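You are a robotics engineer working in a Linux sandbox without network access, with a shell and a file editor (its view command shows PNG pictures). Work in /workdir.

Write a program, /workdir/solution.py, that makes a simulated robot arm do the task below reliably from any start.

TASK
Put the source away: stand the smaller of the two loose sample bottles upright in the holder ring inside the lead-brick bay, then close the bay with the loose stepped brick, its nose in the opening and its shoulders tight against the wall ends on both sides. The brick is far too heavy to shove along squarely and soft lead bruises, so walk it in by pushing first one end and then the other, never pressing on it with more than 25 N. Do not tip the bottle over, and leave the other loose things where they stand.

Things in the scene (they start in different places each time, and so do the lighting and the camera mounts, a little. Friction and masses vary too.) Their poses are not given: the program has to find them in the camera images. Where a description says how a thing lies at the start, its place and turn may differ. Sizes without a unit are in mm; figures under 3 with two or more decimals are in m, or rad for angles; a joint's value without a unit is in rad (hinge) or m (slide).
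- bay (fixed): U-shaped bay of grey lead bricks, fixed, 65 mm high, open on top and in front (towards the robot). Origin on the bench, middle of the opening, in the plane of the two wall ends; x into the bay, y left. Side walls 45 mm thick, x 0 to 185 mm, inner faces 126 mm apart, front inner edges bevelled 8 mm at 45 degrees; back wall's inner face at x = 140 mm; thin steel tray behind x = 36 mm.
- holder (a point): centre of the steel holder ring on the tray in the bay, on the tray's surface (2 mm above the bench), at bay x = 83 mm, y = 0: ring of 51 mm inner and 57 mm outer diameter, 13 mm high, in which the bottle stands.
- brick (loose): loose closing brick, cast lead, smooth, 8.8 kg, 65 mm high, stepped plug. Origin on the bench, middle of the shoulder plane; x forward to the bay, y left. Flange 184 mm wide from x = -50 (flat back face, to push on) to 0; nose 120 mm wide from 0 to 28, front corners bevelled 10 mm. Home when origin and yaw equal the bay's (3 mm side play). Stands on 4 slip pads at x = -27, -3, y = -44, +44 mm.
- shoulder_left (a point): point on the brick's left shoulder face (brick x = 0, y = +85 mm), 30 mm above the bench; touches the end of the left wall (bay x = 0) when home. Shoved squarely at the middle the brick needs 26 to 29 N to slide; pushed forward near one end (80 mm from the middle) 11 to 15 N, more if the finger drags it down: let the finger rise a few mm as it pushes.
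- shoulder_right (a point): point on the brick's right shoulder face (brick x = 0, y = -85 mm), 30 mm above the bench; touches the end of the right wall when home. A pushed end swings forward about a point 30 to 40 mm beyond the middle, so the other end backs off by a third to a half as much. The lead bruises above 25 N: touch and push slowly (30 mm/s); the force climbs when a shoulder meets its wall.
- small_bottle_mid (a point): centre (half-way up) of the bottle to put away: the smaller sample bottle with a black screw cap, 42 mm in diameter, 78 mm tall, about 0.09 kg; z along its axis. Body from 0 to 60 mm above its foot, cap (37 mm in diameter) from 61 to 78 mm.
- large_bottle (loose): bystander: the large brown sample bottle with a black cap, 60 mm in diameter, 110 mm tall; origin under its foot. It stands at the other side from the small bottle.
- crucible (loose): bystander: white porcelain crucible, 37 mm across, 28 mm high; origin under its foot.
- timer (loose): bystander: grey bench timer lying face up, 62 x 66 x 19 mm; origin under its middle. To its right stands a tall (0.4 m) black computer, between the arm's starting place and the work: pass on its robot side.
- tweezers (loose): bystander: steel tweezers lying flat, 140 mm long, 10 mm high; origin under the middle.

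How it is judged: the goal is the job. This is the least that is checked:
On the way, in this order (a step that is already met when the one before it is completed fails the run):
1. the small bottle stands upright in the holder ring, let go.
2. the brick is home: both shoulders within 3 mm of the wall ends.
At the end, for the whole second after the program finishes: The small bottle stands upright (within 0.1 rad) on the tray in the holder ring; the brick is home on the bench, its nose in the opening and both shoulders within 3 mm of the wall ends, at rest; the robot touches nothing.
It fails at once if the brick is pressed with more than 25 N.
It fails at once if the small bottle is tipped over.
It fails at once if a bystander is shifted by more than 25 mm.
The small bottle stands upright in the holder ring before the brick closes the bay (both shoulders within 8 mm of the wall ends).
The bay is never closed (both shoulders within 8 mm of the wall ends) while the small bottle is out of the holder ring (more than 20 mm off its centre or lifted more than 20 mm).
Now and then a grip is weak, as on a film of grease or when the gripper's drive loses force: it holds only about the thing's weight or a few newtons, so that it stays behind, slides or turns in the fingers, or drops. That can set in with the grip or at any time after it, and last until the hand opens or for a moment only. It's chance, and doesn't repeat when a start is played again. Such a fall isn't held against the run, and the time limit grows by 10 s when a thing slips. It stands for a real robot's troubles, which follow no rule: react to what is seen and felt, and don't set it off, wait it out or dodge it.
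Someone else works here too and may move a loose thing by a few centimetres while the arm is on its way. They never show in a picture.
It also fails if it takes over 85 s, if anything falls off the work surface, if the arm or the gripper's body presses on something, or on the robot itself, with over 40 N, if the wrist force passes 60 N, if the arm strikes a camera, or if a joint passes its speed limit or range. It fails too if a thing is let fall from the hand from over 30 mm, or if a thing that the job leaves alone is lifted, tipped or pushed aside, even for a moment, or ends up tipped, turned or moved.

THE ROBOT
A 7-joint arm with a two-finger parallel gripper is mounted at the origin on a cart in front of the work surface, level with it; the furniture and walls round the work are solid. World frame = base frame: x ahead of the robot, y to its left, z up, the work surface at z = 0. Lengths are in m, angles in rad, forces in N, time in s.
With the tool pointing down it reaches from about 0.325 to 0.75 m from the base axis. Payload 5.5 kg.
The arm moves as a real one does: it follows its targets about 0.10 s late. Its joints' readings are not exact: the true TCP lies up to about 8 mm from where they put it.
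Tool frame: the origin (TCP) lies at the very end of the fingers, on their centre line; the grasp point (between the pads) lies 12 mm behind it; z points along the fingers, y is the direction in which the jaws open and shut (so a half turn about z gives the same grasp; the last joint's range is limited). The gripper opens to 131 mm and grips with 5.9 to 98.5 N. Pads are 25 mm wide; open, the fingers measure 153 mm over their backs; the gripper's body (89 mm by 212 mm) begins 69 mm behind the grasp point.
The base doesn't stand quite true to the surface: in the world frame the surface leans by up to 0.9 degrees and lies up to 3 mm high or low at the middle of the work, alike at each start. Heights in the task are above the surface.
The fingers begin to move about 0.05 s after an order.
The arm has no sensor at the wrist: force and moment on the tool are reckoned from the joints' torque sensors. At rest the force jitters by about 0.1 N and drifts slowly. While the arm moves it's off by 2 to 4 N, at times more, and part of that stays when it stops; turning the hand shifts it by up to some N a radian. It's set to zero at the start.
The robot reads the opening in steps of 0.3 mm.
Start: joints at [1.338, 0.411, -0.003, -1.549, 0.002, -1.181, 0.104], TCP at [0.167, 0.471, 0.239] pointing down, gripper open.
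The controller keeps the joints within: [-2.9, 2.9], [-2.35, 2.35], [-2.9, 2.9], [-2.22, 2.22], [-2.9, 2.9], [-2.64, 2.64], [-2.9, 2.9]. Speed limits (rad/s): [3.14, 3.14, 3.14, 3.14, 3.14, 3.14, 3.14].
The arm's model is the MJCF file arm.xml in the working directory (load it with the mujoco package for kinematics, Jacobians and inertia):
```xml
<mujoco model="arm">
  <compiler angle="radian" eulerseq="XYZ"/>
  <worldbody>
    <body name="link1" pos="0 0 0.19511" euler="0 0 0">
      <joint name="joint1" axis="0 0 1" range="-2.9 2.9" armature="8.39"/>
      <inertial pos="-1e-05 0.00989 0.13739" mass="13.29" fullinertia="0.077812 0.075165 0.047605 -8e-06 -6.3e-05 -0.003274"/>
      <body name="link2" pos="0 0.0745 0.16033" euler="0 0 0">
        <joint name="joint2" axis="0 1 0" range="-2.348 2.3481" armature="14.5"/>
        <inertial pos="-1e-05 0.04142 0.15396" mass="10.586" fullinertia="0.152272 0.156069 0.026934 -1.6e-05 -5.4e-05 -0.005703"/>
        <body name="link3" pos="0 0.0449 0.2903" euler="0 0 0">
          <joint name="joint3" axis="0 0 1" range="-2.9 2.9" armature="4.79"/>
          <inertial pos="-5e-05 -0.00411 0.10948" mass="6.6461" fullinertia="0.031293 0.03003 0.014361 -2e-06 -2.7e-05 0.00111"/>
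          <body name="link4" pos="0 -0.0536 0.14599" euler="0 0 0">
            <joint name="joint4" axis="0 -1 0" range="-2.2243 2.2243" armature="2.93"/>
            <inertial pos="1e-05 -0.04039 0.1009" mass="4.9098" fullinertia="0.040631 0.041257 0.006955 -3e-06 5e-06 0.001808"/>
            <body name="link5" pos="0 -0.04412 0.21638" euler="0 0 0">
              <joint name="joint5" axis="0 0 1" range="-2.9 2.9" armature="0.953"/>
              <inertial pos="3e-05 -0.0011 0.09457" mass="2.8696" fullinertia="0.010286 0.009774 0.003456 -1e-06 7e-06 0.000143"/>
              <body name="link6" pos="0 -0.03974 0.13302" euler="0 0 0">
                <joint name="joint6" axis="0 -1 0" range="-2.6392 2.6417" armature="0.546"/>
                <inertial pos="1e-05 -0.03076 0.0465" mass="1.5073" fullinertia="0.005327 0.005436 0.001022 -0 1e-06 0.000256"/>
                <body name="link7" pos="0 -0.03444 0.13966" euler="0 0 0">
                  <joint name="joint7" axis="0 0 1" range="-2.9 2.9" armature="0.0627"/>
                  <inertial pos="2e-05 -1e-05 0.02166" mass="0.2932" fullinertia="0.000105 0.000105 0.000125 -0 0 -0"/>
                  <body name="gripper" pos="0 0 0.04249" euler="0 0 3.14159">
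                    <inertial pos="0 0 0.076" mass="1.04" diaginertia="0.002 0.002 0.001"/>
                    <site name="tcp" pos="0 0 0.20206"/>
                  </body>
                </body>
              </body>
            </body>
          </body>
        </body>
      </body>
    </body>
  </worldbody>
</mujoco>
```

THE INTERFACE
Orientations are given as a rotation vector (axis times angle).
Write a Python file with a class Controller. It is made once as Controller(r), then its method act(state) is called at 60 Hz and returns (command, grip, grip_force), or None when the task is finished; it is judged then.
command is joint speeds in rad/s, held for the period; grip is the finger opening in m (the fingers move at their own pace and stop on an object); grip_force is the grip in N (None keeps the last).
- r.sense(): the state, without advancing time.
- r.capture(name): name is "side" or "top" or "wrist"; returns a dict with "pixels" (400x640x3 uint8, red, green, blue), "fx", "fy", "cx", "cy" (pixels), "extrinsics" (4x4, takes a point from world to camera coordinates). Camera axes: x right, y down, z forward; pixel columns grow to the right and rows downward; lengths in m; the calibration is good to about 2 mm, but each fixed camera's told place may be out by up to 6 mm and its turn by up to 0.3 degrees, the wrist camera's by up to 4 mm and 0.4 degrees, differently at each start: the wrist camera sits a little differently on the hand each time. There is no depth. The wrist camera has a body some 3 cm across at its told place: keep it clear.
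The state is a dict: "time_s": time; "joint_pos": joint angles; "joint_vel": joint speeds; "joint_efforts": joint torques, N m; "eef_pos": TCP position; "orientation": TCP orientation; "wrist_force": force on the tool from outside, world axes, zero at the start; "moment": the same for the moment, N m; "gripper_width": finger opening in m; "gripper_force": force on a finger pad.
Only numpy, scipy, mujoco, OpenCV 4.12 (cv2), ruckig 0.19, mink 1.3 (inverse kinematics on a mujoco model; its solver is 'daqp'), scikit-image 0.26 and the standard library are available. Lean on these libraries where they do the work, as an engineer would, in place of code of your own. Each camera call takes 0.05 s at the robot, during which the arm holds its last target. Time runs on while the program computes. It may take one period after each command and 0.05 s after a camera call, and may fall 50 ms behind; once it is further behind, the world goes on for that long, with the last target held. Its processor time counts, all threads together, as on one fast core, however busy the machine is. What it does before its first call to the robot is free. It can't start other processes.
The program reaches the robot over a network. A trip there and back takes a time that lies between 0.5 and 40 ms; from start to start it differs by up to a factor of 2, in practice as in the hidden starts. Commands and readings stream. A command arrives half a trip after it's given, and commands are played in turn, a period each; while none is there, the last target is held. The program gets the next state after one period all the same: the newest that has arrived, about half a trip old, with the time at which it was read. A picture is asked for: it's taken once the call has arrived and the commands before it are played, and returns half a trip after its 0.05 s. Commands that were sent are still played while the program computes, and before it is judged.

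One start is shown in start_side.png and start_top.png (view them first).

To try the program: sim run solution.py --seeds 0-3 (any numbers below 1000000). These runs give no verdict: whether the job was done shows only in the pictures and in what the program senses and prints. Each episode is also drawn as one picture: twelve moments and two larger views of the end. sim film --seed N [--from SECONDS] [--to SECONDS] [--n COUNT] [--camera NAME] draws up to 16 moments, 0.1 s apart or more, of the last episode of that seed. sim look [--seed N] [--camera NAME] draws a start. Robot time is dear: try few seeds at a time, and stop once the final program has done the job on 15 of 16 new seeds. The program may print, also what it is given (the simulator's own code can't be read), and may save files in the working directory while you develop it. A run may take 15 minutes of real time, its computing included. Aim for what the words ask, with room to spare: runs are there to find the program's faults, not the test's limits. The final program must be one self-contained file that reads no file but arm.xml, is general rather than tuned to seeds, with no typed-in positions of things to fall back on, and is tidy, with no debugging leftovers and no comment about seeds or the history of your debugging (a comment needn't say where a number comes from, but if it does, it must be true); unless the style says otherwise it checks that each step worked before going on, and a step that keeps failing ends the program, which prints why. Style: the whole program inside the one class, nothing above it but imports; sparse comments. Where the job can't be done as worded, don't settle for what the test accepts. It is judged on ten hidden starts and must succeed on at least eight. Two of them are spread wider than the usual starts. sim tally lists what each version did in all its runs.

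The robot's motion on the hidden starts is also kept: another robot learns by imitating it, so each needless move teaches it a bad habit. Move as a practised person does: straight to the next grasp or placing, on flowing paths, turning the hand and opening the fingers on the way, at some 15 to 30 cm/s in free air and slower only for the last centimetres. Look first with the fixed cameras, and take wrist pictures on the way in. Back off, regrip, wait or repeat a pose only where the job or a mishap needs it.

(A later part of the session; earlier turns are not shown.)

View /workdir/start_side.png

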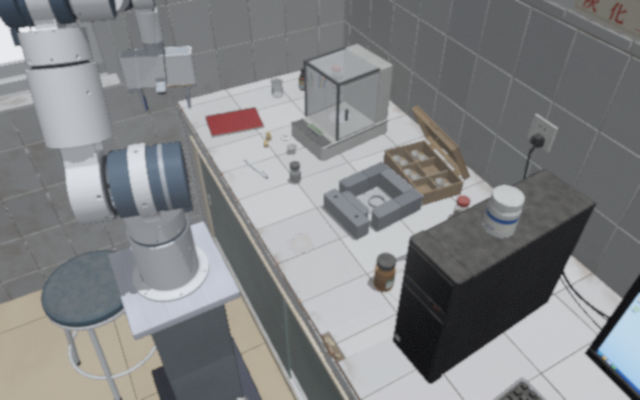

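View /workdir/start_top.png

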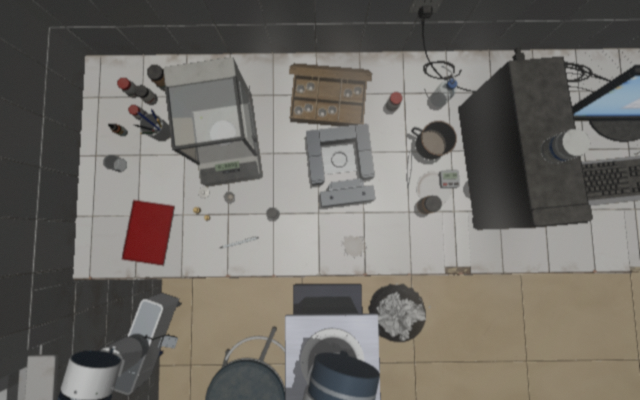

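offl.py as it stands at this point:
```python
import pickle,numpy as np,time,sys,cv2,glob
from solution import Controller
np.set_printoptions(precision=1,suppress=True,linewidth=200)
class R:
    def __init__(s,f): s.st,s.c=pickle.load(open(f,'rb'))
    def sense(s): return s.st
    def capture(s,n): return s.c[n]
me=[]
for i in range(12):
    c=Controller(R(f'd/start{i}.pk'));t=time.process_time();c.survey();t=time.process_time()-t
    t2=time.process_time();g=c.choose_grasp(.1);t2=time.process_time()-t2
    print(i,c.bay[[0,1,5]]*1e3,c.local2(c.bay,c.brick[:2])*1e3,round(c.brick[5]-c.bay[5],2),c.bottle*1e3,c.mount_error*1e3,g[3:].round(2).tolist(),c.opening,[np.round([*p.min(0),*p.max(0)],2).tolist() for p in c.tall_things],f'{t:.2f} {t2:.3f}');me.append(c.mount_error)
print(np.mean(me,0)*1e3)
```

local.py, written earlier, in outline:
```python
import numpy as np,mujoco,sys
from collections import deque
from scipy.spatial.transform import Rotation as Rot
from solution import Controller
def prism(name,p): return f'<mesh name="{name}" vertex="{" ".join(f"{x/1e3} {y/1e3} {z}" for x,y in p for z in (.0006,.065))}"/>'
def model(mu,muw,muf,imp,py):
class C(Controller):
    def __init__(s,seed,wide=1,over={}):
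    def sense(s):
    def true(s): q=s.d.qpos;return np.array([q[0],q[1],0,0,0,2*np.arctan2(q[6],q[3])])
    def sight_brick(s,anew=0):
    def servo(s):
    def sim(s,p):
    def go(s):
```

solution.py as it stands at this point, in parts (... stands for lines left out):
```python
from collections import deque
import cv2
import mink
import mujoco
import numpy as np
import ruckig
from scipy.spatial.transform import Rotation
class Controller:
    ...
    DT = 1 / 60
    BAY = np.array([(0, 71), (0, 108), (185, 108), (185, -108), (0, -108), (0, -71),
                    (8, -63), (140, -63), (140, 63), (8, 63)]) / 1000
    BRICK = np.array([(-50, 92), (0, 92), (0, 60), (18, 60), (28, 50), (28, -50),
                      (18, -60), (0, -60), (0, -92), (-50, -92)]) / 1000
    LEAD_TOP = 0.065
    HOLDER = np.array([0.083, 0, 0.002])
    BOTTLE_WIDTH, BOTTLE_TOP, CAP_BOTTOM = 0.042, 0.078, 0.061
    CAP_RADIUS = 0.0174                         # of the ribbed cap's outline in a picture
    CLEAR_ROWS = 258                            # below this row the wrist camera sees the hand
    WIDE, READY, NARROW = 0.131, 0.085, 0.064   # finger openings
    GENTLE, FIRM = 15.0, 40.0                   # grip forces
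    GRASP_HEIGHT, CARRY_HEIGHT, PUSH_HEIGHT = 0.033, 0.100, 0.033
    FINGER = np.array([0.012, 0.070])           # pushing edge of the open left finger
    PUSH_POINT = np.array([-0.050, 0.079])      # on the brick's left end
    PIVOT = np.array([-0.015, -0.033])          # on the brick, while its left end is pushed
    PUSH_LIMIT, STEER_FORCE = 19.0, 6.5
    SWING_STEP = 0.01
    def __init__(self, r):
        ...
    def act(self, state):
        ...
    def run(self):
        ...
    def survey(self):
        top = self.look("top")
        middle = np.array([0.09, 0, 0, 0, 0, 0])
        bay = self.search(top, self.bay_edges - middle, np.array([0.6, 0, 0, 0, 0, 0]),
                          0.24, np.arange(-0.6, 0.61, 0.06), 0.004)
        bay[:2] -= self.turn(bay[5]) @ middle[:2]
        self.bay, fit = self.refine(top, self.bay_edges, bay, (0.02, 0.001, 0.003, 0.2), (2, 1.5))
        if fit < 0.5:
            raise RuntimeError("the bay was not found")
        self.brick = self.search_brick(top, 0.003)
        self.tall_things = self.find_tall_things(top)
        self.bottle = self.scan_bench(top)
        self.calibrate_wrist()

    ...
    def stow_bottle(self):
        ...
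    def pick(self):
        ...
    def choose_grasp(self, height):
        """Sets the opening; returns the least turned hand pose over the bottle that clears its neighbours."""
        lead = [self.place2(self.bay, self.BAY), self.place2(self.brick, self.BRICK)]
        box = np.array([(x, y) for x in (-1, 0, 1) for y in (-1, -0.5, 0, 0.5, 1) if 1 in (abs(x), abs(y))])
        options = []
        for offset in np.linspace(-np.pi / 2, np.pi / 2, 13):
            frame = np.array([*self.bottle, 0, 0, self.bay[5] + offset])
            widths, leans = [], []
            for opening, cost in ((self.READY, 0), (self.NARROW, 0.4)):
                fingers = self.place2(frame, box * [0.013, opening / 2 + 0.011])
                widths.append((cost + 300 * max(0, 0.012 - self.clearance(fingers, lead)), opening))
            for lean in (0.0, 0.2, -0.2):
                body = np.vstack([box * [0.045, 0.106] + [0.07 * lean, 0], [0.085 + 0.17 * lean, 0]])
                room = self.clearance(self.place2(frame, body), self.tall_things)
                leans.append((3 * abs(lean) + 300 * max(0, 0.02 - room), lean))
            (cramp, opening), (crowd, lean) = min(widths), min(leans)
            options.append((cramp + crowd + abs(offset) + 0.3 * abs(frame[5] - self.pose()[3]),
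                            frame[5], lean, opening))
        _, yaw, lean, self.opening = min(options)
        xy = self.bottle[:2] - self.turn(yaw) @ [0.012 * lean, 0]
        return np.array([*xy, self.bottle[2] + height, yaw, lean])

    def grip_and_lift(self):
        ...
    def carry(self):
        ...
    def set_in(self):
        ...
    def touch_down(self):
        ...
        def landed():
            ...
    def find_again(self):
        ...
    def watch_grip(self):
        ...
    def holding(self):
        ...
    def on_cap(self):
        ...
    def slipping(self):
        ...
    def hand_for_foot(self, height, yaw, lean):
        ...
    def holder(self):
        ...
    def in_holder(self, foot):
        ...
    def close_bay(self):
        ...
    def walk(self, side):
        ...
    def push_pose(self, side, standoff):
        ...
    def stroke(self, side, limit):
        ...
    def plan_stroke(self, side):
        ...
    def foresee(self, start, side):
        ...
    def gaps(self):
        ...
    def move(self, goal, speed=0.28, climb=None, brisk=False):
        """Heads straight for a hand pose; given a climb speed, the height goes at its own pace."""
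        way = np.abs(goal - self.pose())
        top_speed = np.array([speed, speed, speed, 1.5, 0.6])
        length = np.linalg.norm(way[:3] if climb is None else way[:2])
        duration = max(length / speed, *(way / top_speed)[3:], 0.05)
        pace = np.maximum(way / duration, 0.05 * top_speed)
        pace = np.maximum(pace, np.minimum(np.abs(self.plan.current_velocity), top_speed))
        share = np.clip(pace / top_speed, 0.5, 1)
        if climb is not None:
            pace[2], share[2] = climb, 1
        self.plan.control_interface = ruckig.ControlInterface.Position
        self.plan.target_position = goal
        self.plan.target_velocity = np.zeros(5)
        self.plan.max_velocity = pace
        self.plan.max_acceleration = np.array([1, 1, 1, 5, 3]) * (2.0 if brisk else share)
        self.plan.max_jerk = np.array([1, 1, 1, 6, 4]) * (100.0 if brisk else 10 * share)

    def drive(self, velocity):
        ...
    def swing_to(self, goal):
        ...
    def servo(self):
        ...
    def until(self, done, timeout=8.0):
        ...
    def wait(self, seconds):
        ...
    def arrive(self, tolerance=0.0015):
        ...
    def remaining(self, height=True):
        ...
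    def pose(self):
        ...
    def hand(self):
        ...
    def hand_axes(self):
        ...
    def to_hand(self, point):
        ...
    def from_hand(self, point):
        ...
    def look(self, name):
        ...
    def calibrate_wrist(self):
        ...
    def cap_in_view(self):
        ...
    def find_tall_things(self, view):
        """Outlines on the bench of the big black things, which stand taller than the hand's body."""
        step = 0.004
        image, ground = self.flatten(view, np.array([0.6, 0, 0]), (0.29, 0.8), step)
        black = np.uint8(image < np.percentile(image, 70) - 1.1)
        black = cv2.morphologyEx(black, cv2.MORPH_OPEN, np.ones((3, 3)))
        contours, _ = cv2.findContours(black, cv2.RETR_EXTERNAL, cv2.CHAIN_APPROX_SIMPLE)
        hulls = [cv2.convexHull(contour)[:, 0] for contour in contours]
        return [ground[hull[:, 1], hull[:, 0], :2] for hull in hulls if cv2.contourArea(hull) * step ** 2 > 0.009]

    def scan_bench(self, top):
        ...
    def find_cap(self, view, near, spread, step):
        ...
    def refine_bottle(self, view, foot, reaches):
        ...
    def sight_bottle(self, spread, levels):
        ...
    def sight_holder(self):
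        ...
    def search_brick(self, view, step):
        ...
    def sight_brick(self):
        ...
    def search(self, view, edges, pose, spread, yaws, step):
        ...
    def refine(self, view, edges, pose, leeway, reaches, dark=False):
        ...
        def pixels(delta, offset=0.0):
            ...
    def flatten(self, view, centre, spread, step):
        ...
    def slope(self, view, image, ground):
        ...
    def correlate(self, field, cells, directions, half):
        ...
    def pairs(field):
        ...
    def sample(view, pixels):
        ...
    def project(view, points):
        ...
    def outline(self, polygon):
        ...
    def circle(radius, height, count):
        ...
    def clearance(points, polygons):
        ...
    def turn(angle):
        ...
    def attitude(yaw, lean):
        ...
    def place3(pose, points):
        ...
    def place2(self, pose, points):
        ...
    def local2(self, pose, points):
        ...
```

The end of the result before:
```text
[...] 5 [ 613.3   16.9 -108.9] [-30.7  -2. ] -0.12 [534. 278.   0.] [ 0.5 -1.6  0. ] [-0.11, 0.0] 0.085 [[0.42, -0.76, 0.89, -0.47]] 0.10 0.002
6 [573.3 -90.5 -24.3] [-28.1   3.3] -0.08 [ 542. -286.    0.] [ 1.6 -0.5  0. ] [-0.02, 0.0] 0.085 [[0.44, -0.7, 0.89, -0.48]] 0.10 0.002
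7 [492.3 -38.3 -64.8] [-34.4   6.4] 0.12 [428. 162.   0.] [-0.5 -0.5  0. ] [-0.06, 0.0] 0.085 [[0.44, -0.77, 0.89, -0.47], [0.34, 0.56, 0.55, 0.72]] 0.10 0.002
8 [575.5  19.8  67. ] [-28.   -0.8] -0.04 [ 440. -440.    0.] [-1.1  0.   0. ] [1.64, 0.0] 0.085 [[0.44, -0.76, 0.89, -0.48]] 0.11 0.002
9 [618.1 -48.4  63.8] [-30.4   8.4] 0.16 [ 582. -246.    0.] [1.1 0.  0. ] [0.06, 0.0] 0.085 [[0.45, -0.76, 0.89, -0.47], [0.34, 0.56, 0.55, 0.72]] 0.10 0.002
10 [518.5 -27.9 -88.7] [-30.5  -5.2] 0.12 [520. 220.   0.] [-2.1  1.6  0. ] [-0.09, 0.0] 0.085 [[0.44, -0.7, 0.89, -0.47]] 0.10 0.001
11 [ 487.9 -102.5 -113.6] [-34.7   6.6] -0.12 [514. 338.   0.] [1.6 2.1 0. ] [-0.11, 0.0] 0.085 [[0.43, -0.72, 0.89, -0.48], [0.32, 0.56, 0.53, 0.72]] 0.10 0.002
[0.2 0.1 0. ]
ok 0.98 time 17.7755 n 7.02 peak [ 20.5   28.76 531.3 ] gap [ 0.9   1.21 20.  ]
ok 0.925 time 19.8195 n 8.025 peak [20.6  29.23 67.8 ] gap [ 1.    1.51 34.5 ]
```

```bash
cd /workdir; export OMP_NUM_THREADS=1; python local.py 40 1 v; cat > v5.py <<'E'
from offl import *
ims=[]
for i in(0,4,6,8):
    c=Controller(R(f'd/start{i}.pk'));v=c.look('top')
    v['log']=np.log(v['pixels'].max(2).astype('f4')+10)
    im,g=c.flatten(v,np.array([.6,0,0]),(.29,.8),.004);d=np.percentile(im,70)-im
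    ims.append(cv2.resize(np.dstack([d>.9,d>1.1,d>1.3]).astype('u1')[::-1,::-1]*255,None,fx=2,fy=2))
cv2.imwrite('pics/m.png',np.vstack([np.hstack(ims[:2]),np.hstack(ims[2:])]))
E
python v5.py >/dev/null
```

View /workdir/pics/m.png

```text
3 ok [-0.034, -0.0, -0.109] [0.32, 0.36, 1.0, 10.0, 0.03] 17.0 6 49.4 [0.0, 0.5]
     [([-33.9, -0.3, -108.9], 0.9, 0.0), ([-24.8, 1.6, 273.2], 4.0, 20.1), ([-13.5, -1.1, -147.4], 7.4, 20.1), ([-9.5, -0.6, 16.1], 9.2, 20.1), ([-3.9, 3.4, -42.1], 11.4, 32.0), ([-0.5, 2.1, 5.4], 14.8, 49.4), ([-0.2, 1.9, -2.6], 16.4, 49.4), ([-0.2, 1.9, -2.6], 17.0, 49.4)]
5 ok [-0.035, -0.001, -0.146] [0.37, 0.61, 0.86, 10.0, 0.03] 20.5 8 32.4 [0.0, 1.0]
     [([-34.6, -1.5, -145.5], 0.9, 0.0), ([-24.8, 1.4, 272.9], 4.2, 20.2), ([-15.2, 0.2, -165.9], 7.6, 20.2), ([-11.3, 0.7, 8.3], 9.3, 20.2), ([-7.0, 2.5, -76.6], 12.5, 32.4), ([-3.9, 2.3, 42.3], 14.4, 32.4), ([-1.9, 1.0, -20.6], 16.4, 32.4), ([-1.1, 1.2, 11.7], 18.2, 32.4)]
11 ok [-0.027, -0.007, -0.118] [0.32, 0.47, 0.9, 10.0, 0.03] 16.4 7 27.9 [1.1, 0.0]
     [([-27.0, -6.9, -118.5], 0.9, 0.0), ([-17.4, -0.1, 190.3], 3.8, 20.1), ([-12.2, -0.7, -21.6], 5.7, 20.1), ([-7.9, -2.2, 67.8], 8.2, 27.9), ([-4.6, -2.2, -49.9], 10.1, 27.9), ([-2.2, -0.6, 23.7], 12.3, 27.9), ([-1.2, -0.8, -12.8], 14.1, 27.9), ([-0.6, -0.4, 6.1], 15.8, 27.9)]
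12 ok [-0.037, 0.003, -0.123] [0.33, 0.68, 0.69, 3.0, 0.04] 18.9 7 28.2 [0.0, 1.2]
     [([-36.8, 2.7, -123.2], 0.9, 0.0), ([-30.7, -3.3, -339.6], 3.5, 20.9), ([-16.2, -1.3, 176.6], 7.5, 20.9), ([-11.5, -1.9, 12.0], 9.3, 20.9), ([-6.8, -3.9, 74.1], 12.8, 28.2), ([-2.7, -2.5, -29.9], 14.7, 28.2), ([-1.2, -1.6, 13.4], 16.6, 28.2), ([-0.6, -1.7, -6.8], 18.4, 28.2)]
13 ok [-0.027, 0.002, -0.159] [0.37, 0.63, 1.01, 10.0, 0.03] 18.1 8 25.7 [0.0, 0.9]
     [([-26.7, 1.8, -159.2], 0.9, 0.0), ([-19.8, 2.9, 160.5], 3.3, 12.2), ([-11.4, -0.6, -124.7], 6.2, 20.2), ([-8.0, -0.1, 25.5], 7.9, 20.2), ([-5.7, 0.5, -61.9], 10.1, 25.7), ([-3.4, 0.8, 36.8], 12.0, 25.7), ([-1.6, -0.2, -17.9], 13.9, 25.7), ([-0.9, 0.0, 9.5], 15.8, 25.7)]
24 the brick will not go home wit [-0.032, 0.006, -0.132] [0.33, 0.43, 0.89, 3.0, 0.04] 20.3 9 33.2 [16.5, 0.6]
     [([-32.0, 6.0, -132.3], 0.9, 0.0), ([-26.9, 1.4, -296.2], 3.3, 20.6), ([-16.3, 1.6, 67.2], 6.0, 20.6), ([-11.4, 4.8, 12.1], 8.5, 33.2), ([-9.1, 5.3, 86.6], 9.9, 33.2), ([-9.1, 5.3, 85.3], 11.6, 33.2), ([-8.8, 5.3, 95.6], 13.4, 33.2), ([-8.7, 5.2, 93.6], 15.2, 33.2)]
33 ok [-0.035, 0.004, 0.014] [0.34, 0.51, 1.05, 3.0, 0.04] 17.9 7 23.9 [0.0, 0.8]
     [([-35.0, 4.1, 13.8], 0.9, 0.0), ([-25.1, -3.3, -276.5], 4.0, 20.2), ([-11.4, -0.6, 124.1], 7.4, 20.2), ([-6.9, -1.1, -24.3], 9.2, 20.2), ([-4.4, -1.6, 47.4], 12.0, 23.9), ([-2.1, -2.0, -23.0], 13.8, 23.9), ([-0.9, -1.3, 9.6], 15.7, 23.9), ([-0.4, -1.3, -4.6], 17.4, 23.9)]
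35 ok [-0.04, -0.001, 0.131] [0.33, 0.46, 1.07, 3.0, 0.03] 22.6 9 27.1 [0.0, 1.2]
     [([-40.0, -0.7, 130.7], 0.9, 0.0), ([-29.5, -3.8, -326.2], 4.4, 19.6), ([-16.6, -1.7, 181.2], 8.2, 20.1), ([-13.2, -2.1, 41.4], 9.8, 20.1), ([-10.2, -3.7, 111.6], 12.8, 27.1), ([-6.2, -2.7, -19.1], 14.4, 27.1), ([-4.2, -1.2, 45.4], 16.6, 27.1), ([-2.4, -1.7, -25.7], 18.4, 27.1)]
ok 0.975 time 17.7425 n 7.05 peak [20.6  27.93 49.4 ] gap [ 0.95  1.2  16.5 ]
```

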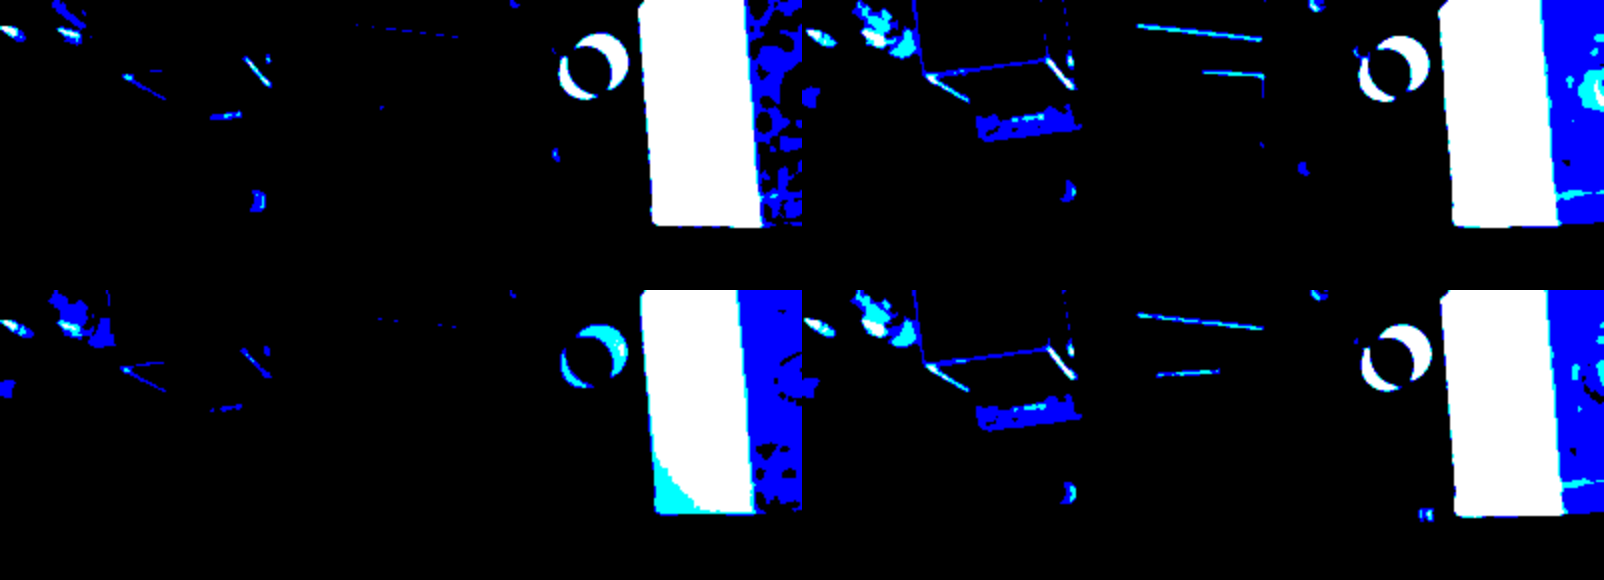

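```bash
cd /workdir; export OMP_NUM_THREADS=1; cat > tr.py <<'E'
import local,numpy as np,sys
np.set_printoptions(precision=1,suppress=True,linewidth=200)
c=local.C(11);i=0
while c.act(c.sense()) is not None and c.d.time<8.3:
    i+=1
    if c.d.time>5.3 and i%3==0: print(f'{c.d.time:.2f}',c.pose()*1e3,c.d.qpos[7:]*1e3,c.F,(c.true()[[0,1,5]]-[.55,0,0])*1e3,c.d.qpos[4:6]*2e3,c.plan.control_interface)
E
python tr.py
```

```text
5.30 [476.7   9.9  33.8  -5.3 -30. ] [471.9   5.9  33.8  20.5] [-8.1 -6.4  1.2] [-13.8  -0.4  48.2] [0.  0.1] ControlInterface.Velocity
5.36 [477.2  10.6  33.8 -14.6 -30. ] [472.4   6.7  33.9  11.1] [-8.1 -6.3  1.3] [-13.5  -0.5  36.4] [ 0.1 -0. ] ControlInterface.Velocity
5.41 [477.8  11.2  33.9 -23.5 -30. ] [472.9   7.4  33.9   1.7] [-8.1 -6.5  1.3] [-13.3  -0.5  24.7] [0.1 0. ] ControlInterface.Velocity
5.46 [478.4  11.9  33.9 -32.8 -30. ] [473.4   8.1  34.   -7.5] [-8.3 -6.1  1.2] [-13.   -0.6  12.9] [ 0. -0.] ControlInterface.Velocity
5.51 [479.   12.5  34.  -42.4 -30. ] [474.    8.8  34.  -16.6] [-8.4 -6.4  1.9] [-12.7  -0.6   1.4] [0.1 0.1] ControlInterface.Velocity
5.56 [477.9  12.4  34.  -44.2 -30. ] [474.5   9.5  34.1 -25.8] [-8.5 -6.2  1.9] [-12.5  -0.7 -10. ] [0. 0.] ControlInterface.Position
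5.61 [476.   12.4  34.  -42.4 -30. ] [475.   10.   34.1 -34. ] [-7.7 -6.2  1.4] [-12.2  -0.7 -19.7] [0.1 0.1] ControlInterface.Position
5.78 [476.7  12.2  33.9 -41.8 -30. ] [474.7  11.3  34.  -40.6] [-3.5 -3.   0.2] [-12.2  -0.7 -21.6] [-0.   0.1] ControlInterface.Position
5.83 [478.7  10.8  33.7 -37.5 -30. ] [474.7  11.4  34.  -40.6] [-3.8 -2.7  0.5] [-12.2  -0.7 -21.7] [-0.   0.1] ControlInterface.Position
5.88 [481.4   7.7  33.5 -27.3 -30. ] [474.9  11.4  34.  -38.5] [-5.8 -0.5  1.5] [-12.2  -0.7 -21.7] [-0.   0.2] ControlInterface.Position
5.93 [484.2   3.9  33.3 -13.6 -30. ] [475.4  11.3  34.  -32.1] [-8.8  5.1  2.9] [-12.2  -0.7 -21.7] [-0.   0.2] ControlInterface.Position
5.98 [486.4   0.   33.1   0.6 -30. ] [476.1  11.   34.  -20.9] [-13.9  12.2   4.3] [-12.2  -0.7 -21.6] [0.  0.4] ControlInterface.Position
6.04 [487.4  -3.8  33.   14.8 -30. ] [476.2  10.1  33.9 -15.2] [-18.8  16.5   5.3] [-12.   -0.8 -15.4] [0.1 0.1] ControlInterface.Position
6.09 [487.3  -7.2  33.   27.6 -30. ] [476.7   7.7  33.7  -1.6] [-21.6  17.6   3.5] [-11.3  -1.1  -1.6] [ 0.1 -0.3] ControlInterface.Position
6.14 [486.5  -9.   33.   35.5 -30. ] [477.5   4.2  33.5  13.8] [-20.4  16.9   4. ] [-10.4  -1.8  14.1] [-0.1  0.4] ControlInterface.Position
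6.19 [485.4  -9.4  33.   37.9 -30. ] [478.4   0.5  33.4  26.5] [-17.   14.1   2.1] [-9.5 -2.4 26.4] [-0.2 -0.1] ControlInterface.Position
6.24 [484.4  -9.4  33.   38.  -30. ] [479.   -2.4  33.3  34.1] [-17.6  14.7   1.7] [-9.  -2.7 34.1] [-0. -0.] ControlInterface.Position
6.29 [483.3  -9.4  33.   38.  -30. ] [479.2  -4.2  33.2  37.6] [-15.2  12.6   1.5] [-8.8 -2.8 37.6] [-0.   0.3] ControlInterface.Position
6.34 [482.3  -9.4  33.   38.  -30. ] [479.3  -5.4  33.1  39. ] [-12.4  10.3   0.9] [-8.8 -2.8 39. ] [0.  0.5] ControlInterface.Position
6.39 [481.2  -9.4  33.   38.  -30. ] [479.3  -6.3  33.1  39.3] [-8.2  6.8  0.5] [-8.8 -2.8 39.3] [0.1 0.4] ControlInterface.Position
6.44 [480.2  -9.4  33.   38.  -30. ] [479.4  -7.1  33.   39.4] [-6.2  5.2  0.3] [-8.8 -2.8 39.4] [0.  0.3] ControlInterface.Position
6.49 [479.2  -9.4  33.   38.  -30. ] [479.4  -7.8  33.   39.4] [-3.8  3.2  0.1] [-8.8 -2.8 39.4] [0.  0.2] ControlInterface.Position
6.55 [478.1  -9.4  33.   38.  -30. ] [479.4  -8.5  33.   39.3] [-1.2  1.   0. ] [-8.8 -2.8 39.4] [0.  0.1] ControlInterface.Position
6.60 [477.1  -9.4  33.   38.  -30. ] [479.3  -9.1  33.   38.4] [0. 0. 0.] [-8.8 -2.8 39.4] [ 0. -0.] ControlInterface.Position
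6.65 [476.   -9.4  33.   38.  -30. ] [478.8  -9.4  33.   38. ] [0. 0. 0.] [-8.8 -2.8 39.4] [ 0. -0.] ControlInterface.Position
6.70 [475.   -9.4  33.   38.  -30. ] [477.8  -9.4  33.   38. ] [0. 0. 0.] [-8.8 -2.8 39.4] [ 0. -0.] ControlInterface.Position
6.75 [474.   -9.4  33.   38.  -30. ] [476.7  -9.4  33.   38. ] [0. 0. 0.] [-8.8 -2.8 39.4] [ 0. -0.] ControlInterface.Position
6.80 [472.9  -9.4  33.   38.  -30. ] [475.7  -9.4  33.   38. ] [0. 0. 0.] [-8.8 -2.8 39.4] [ 0. -0.] ControlInterface.Position
6.85 [471.9  -9.4  33.   38.  -30. ] [474.6  -9.4  33.   38. ] [0. 0. 0.] [-8.8 -2.8 39.4] [ 0. -0.] ControlInterface.Position
6.90 [470.9  -9.4  33.   38.  -30. ] [473.6  -9.4  33.   38. ] [0. 0. 0.] [-8.8 -2.8 39.4] [ 0. -0.] ControlInterface.Position
6.95 [470.2  -9.4  33.   38.  -30. ] [472.5  -9.4  33.   38. ] [0. 0. 0.] [-8.8 -2.8 39.4] [ 0. -0.] ControlInterface.Position
7.00 [470.5  -9.4  33.   38.2 -30. ] [471.5  -9.4  33.   38. ] [0. 0. 0.] [-8.8 -2.8 39.4] [ 0. -0.] ControlInterface.Velocity
7.06 [471.8  -9.5  33.   38.2 -30. ] [470.8  -9.4  33.   38. ] [0. 0. 0.] [-8.8 -2.8 39.4] [ 0. -0.] ControlInterface.Velocity
7.11 [473.   -9.5  33.   38.4 -30. ] [470.7  -9.4  33.   38.1] [0. 0. 0.] [-8.8 -2.8 39.4] [ 0. -0.] ControlInterface.Velocity
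7.16 [474.3  -9.5  33.   38.4 -30. ] [471.4  -9.5  33.   38.2] [0. 0. 0.] [-8.8 -2.8 39.4] [ 0. -0.] ControlInterface.Velocity
7.21 [475.5  -9.6  33.   38.7 -30. ] [472.4  -9.5  33.   38.3] [0. 0. 0.] [-8.8 -2.8 39.4] [ 0. -0.] ControlInterface.Velocity
7.26 [476.7  -9.6  33.   38.8 -30. ] [473.5  -9.5  33.   38.5] [0. 0. 0.] [-8.8 -2.8 39.4] [ 0. -0.] ControlInterface.Velocity
7.31 [478.   -9.6  33.   39.1 -30. ] [474.7  -9.6  33.   38.6] [0. 0. 0.] [-8.8 -2.8 39.4] [ 0. -0.] ControlInterface.Velocity
7.36 [479.2  -9.6  33.   39.6 -30. ] [476.   -9.6  33.   38.8] [0. 0. 0.] [-8.8 -2.8 39.4] [ 0. -0.] ControlInterface.Velocity
7.41 [480.4  -9.6  33.   39.6 -30. ] [477.2  -9.6  33.   39.1] [0. 0. 0.] [-8.8 -2.8 39.4] [ 0. -0.] ControlInterface.Velocity
7.46 [481.3  -9.6  33.   39.6 -30. ] [478.4  -9.6  33.   39.4] [0. 0. 0.] [-8.8 -2.8 39.4] [ 0. -0.] ControlInterface.Velocity
7.51 [482.   -9.6  33.   39.6 -30. ] [479.5  -9.6  33.   39.5] [-3.  -0.   0.1] [-8.8 -2.8 39.4] [-0.  0.] ControlInterface.Velocity
7.57 [482.7  -9.4  33.   40.6 -30. ] [479.5  -9.6  33.   39.4] [-4.3 -0.1  0.1] [-8.8 -2.8 39.4] [-0.   0.1] ControlInterface.Velocity
7.62 [483.2  -9.2  33.   43.5 -30. ] [479.5  -9.6  33.   39.5] [-6.2 -0.3  0.1] [-8.8 -2.8 39.4] [-0.   0.2] ControlInterface.Velocity
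7.67 [483.7  -8.9  33.1  47.7 -30. ] [479.5  -9.6  33.   39.6] [-7.7 -0.9 -0. ] [-8.8 -2.8 39.5] [-0.   0.3] ControlInterface.Velocity
7.72 [484.   -8.7  33.1  53.  -30. ] [479.5  -9.6  33.   39.7] [-9.  -1.5 -0.2] [-8.7 -2.8 39.5] [-0.   0.4] ControlInterface.Velocity
7.77 [484.3  -8.5  33.1  59.3 -30. ] [479.4  -9.6  33.   41.3] [-10.7  -2.4  -0.4] [-8.7 -2.8 39.6] [-0.   0.5] ControlInterface.Velocity
7.82 [484.6  -8.3  33.2  66.  -30. ] [479.3  -9.7  33.   45.2] [-11.6  -3.5  -0.4] [-8.7 -2.8 40.4] [-0.2  0.6] ControlInterface.Velocity
7.87 [484.9  -8.3  33.2  72.7 -30. ] [479.3  -9.9  33.   50.6] [-11.7  -4.7  -0.7] [-8.6 -2.7 44.2] [-0.3 -0. ] ControlInterface.Velocity
7.92 [485.2  -8.2  33.2  79.2 -30. ] [479.5 -10.1  33.1  56.8] [-11.6  -5.9  -1.4] [-8.4 -2.6 50.4] [-0.2  0. ] ControlInterface.Velocity
7.97 [485.4  -8.4  33.2  85.1 -30. ] [479.8 -10.4  33.1  63.2] [-11.6  -6.7  -0.6] [-8.2 -2.4 57.5] [-0.2  0. ] ControlInterface.Position
8.02 [483.1  -8.5  33.2  83.5 -30. ] [480.1 -10.6  33.2  69.5] [-11.5  -7.1  -0.1] [-8.  -2.3 64.2] [-0.2  0.1] ControlInterface.Position
8.19 [482.4  -8.5  33.2  83.4 -30. ] [479.9 -10.8  33.2  78.3] [-6.6 -6.8 -0.6] [-7.9 -2.2 67.8] [-0.1  0.3] ControlInterface.Position
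8.25 [482.8  -8.1  33.1  82.  -30. ] [479.8 -10.7  33.2  78.7] [-6.3 -6.5 -0.5] [-7.9 -2.2 67.8] [-0.1  0.3] ControlInterface.Position
8.30 [483.1  -6.5  33.   75.7 -30. ] [479.9 -10.6  33.2  78.5] [-6.6 -6.8  0.1] [-7.9 -2.2 67.8] [-0.1  0.3] ControlInterface.Position
```

```bash
cd /workdir; export OMP_NUM_THREADS=1; python - <<'E'
s=open('solution.py').read()
s=s.replace('''        self.plan.max_acceleration = np.array([1, 1, 1, 5, 3]) * (2.0 if brisk else share)
        self.plan.max_jerk = np.array([1, 1, 1, 6, 4]) * (100.0 if brisk else 10 * share)
''','''        self.plan.max_acceleration = np.array([1, 1, 1, 5, 3]) * (1.5 if brisk else share)
        self.plan.max_jerk = jerk = np.array([1, 1, 1, 6, 4]) * (100.0 if brisk else 10 * share)
        # Acceleration left over from the last move must not carry the hand off this one.
        allowed = np.sqrt(0.3 * jerk * pace)
        self.plan.current_acceleration = np.clip(self.plan.current_acceleration, -allowed, allowed)
''')
s=s.replace('''        self.tall_things = self.find_tall_things(top)
        self.bottle = self.scan_bench(top)
''','''        self.bottle = self.scan_bench(top)
        self.tall_things = self.find_tall_things(top)
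''')
s=s.replace('''        black = np.uint8(image < np.percentile(image, 70) - 1.1)
        black = cv2.morphologyEx(black, cv2.MORPH_OPEN, np.ones((3, 3)))
''','''        black = (image < np.percentile(image, 70) - 1.1) & (np.linalg.norm(ground - self.bottle, axis=2) > 0.045)
        black = cv2.morphologyEx(np.uint8(black), cv2.MORPH_OPEN, np.ones((3, 3)))
''').replace("step ** 2 > 0.009","step ** 2 > 0.0015").replace("300 * max(0, 0.02 - room)","300 * max(0, 0.022 - room)")
s=s.replace('''        image, ground = self.flatten(view, np.array([0.6, 0, 0]), (0.29, 0.8), step)
''','''        brightest = {**view, "log": np.log(view["pixels"].max(axis=2).astype(np.float32) + 10)}
        image, ground = self.flatten(brightest, np.array([0.6, 0, 0]), (0.29, 0.65), step)
''')
open('solution.py','w').write(s)
E
python offl.py | cut -c75-; python local.py 200 1; python local.py 200 1.5
```

```text
. ] [-0.13, 0.0] 0.085 [[0.72, -0.45, 0.82, -0.36], [0.69, -0.38, 0.77, -0.32], [0.44, -0.65, 0.89, -0.48]] 0.12 0.002
] [0.1, 0.0] 0.085 [[0.71, -0.44, 0.81, -0.34], [0.68, -0.36, 0.77, -0.31], [0.43, -0.65, 0.89, -0.46]] 0.12 0.002
0. ] [-0.1, 0.0] 0.085 [[0.72, -0.45, 0.82, -0.35], [0.7, -0.38, 0.77, -0.32], [0.44, -0.65, 0.89, -0.48]] 0.12 0.002
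0. ] [0.02, 0.0] 0.085 [[0.72, -0.46, 0.82, -0.36], [0.69, -0.38, 0.78, -0.32], [0.44, -0.65, 0.89, -0.48]] 0.12 0.002
0. ] [0.21, 0.0] 0.085 [[0.71, -0.45, 0.82, -0.35], [0.69, -0.38, 0.77, -0.31], [0.44, -0.65, 0.89, -0.47]] 0.12 0.002
0. ] [-0.11, 0.0] 0.085 [[0.71, -0.45, 0.81, -0.36], [0.68, -0.37, 0.76, -0.31], [0.43, -0.65, 0.89, -0.47]] 0.11 0.002
0. ] [-0.02, 0.0] 0.085 [[0.73, -0.45, 0.82, -0.36], [0.44, -0.65, 0.89, -0.48]] 0.12 0.002
 [-0.06, 0.0] 0.085 [[0.72, -0.45, 0.82, -0.36], [0.69, -0.38, 0.78, -0.31], [0.44, -0.65, 0.89, -0.47]] 0.12 0.002
0. ] [1.64, 0.2] 0.085 [[0.71, -0.46, 0.82, -0.36], [0.69, -0.38, 0.77, -0.32], [0.44, -0.65, 0.89, -0.48]] 0.12 0.002
 [0.06, 0.0] 0.085 [[0.72, -0.45, 0.83, -0.35], [0.7, -0.38, 0.78, -0.31], [0.45, -0.65, 0.89, -0.47]] 0.11 0.002
] [-0.09, 0.0] 0.085 [[0.71, -0.45, 0.82, -0.36], [0.69, -0.37, 0.77, -0.31], [0.44, -0.65, 0.89, -0.47]] 0.11 0.002
 ] [-0.11, 0.0] 0.085 [[0.71, -0.45, 0.81, -0.35], [0.68, -0.38, 0.75, -0.32], [0.43, -0.65, 0.89, -0.48]] 0.11 0.002

ok 1.0 time 17.424500000000002 n 7.02 peak [20.4 20.7 21.2] gap [0.9 1.3 1.9]
ok 0.98 time 18.905 n 7.78 peak [20.45 20.7  22.5 ] gap [ 0.95  1.4  23.6 ]
```

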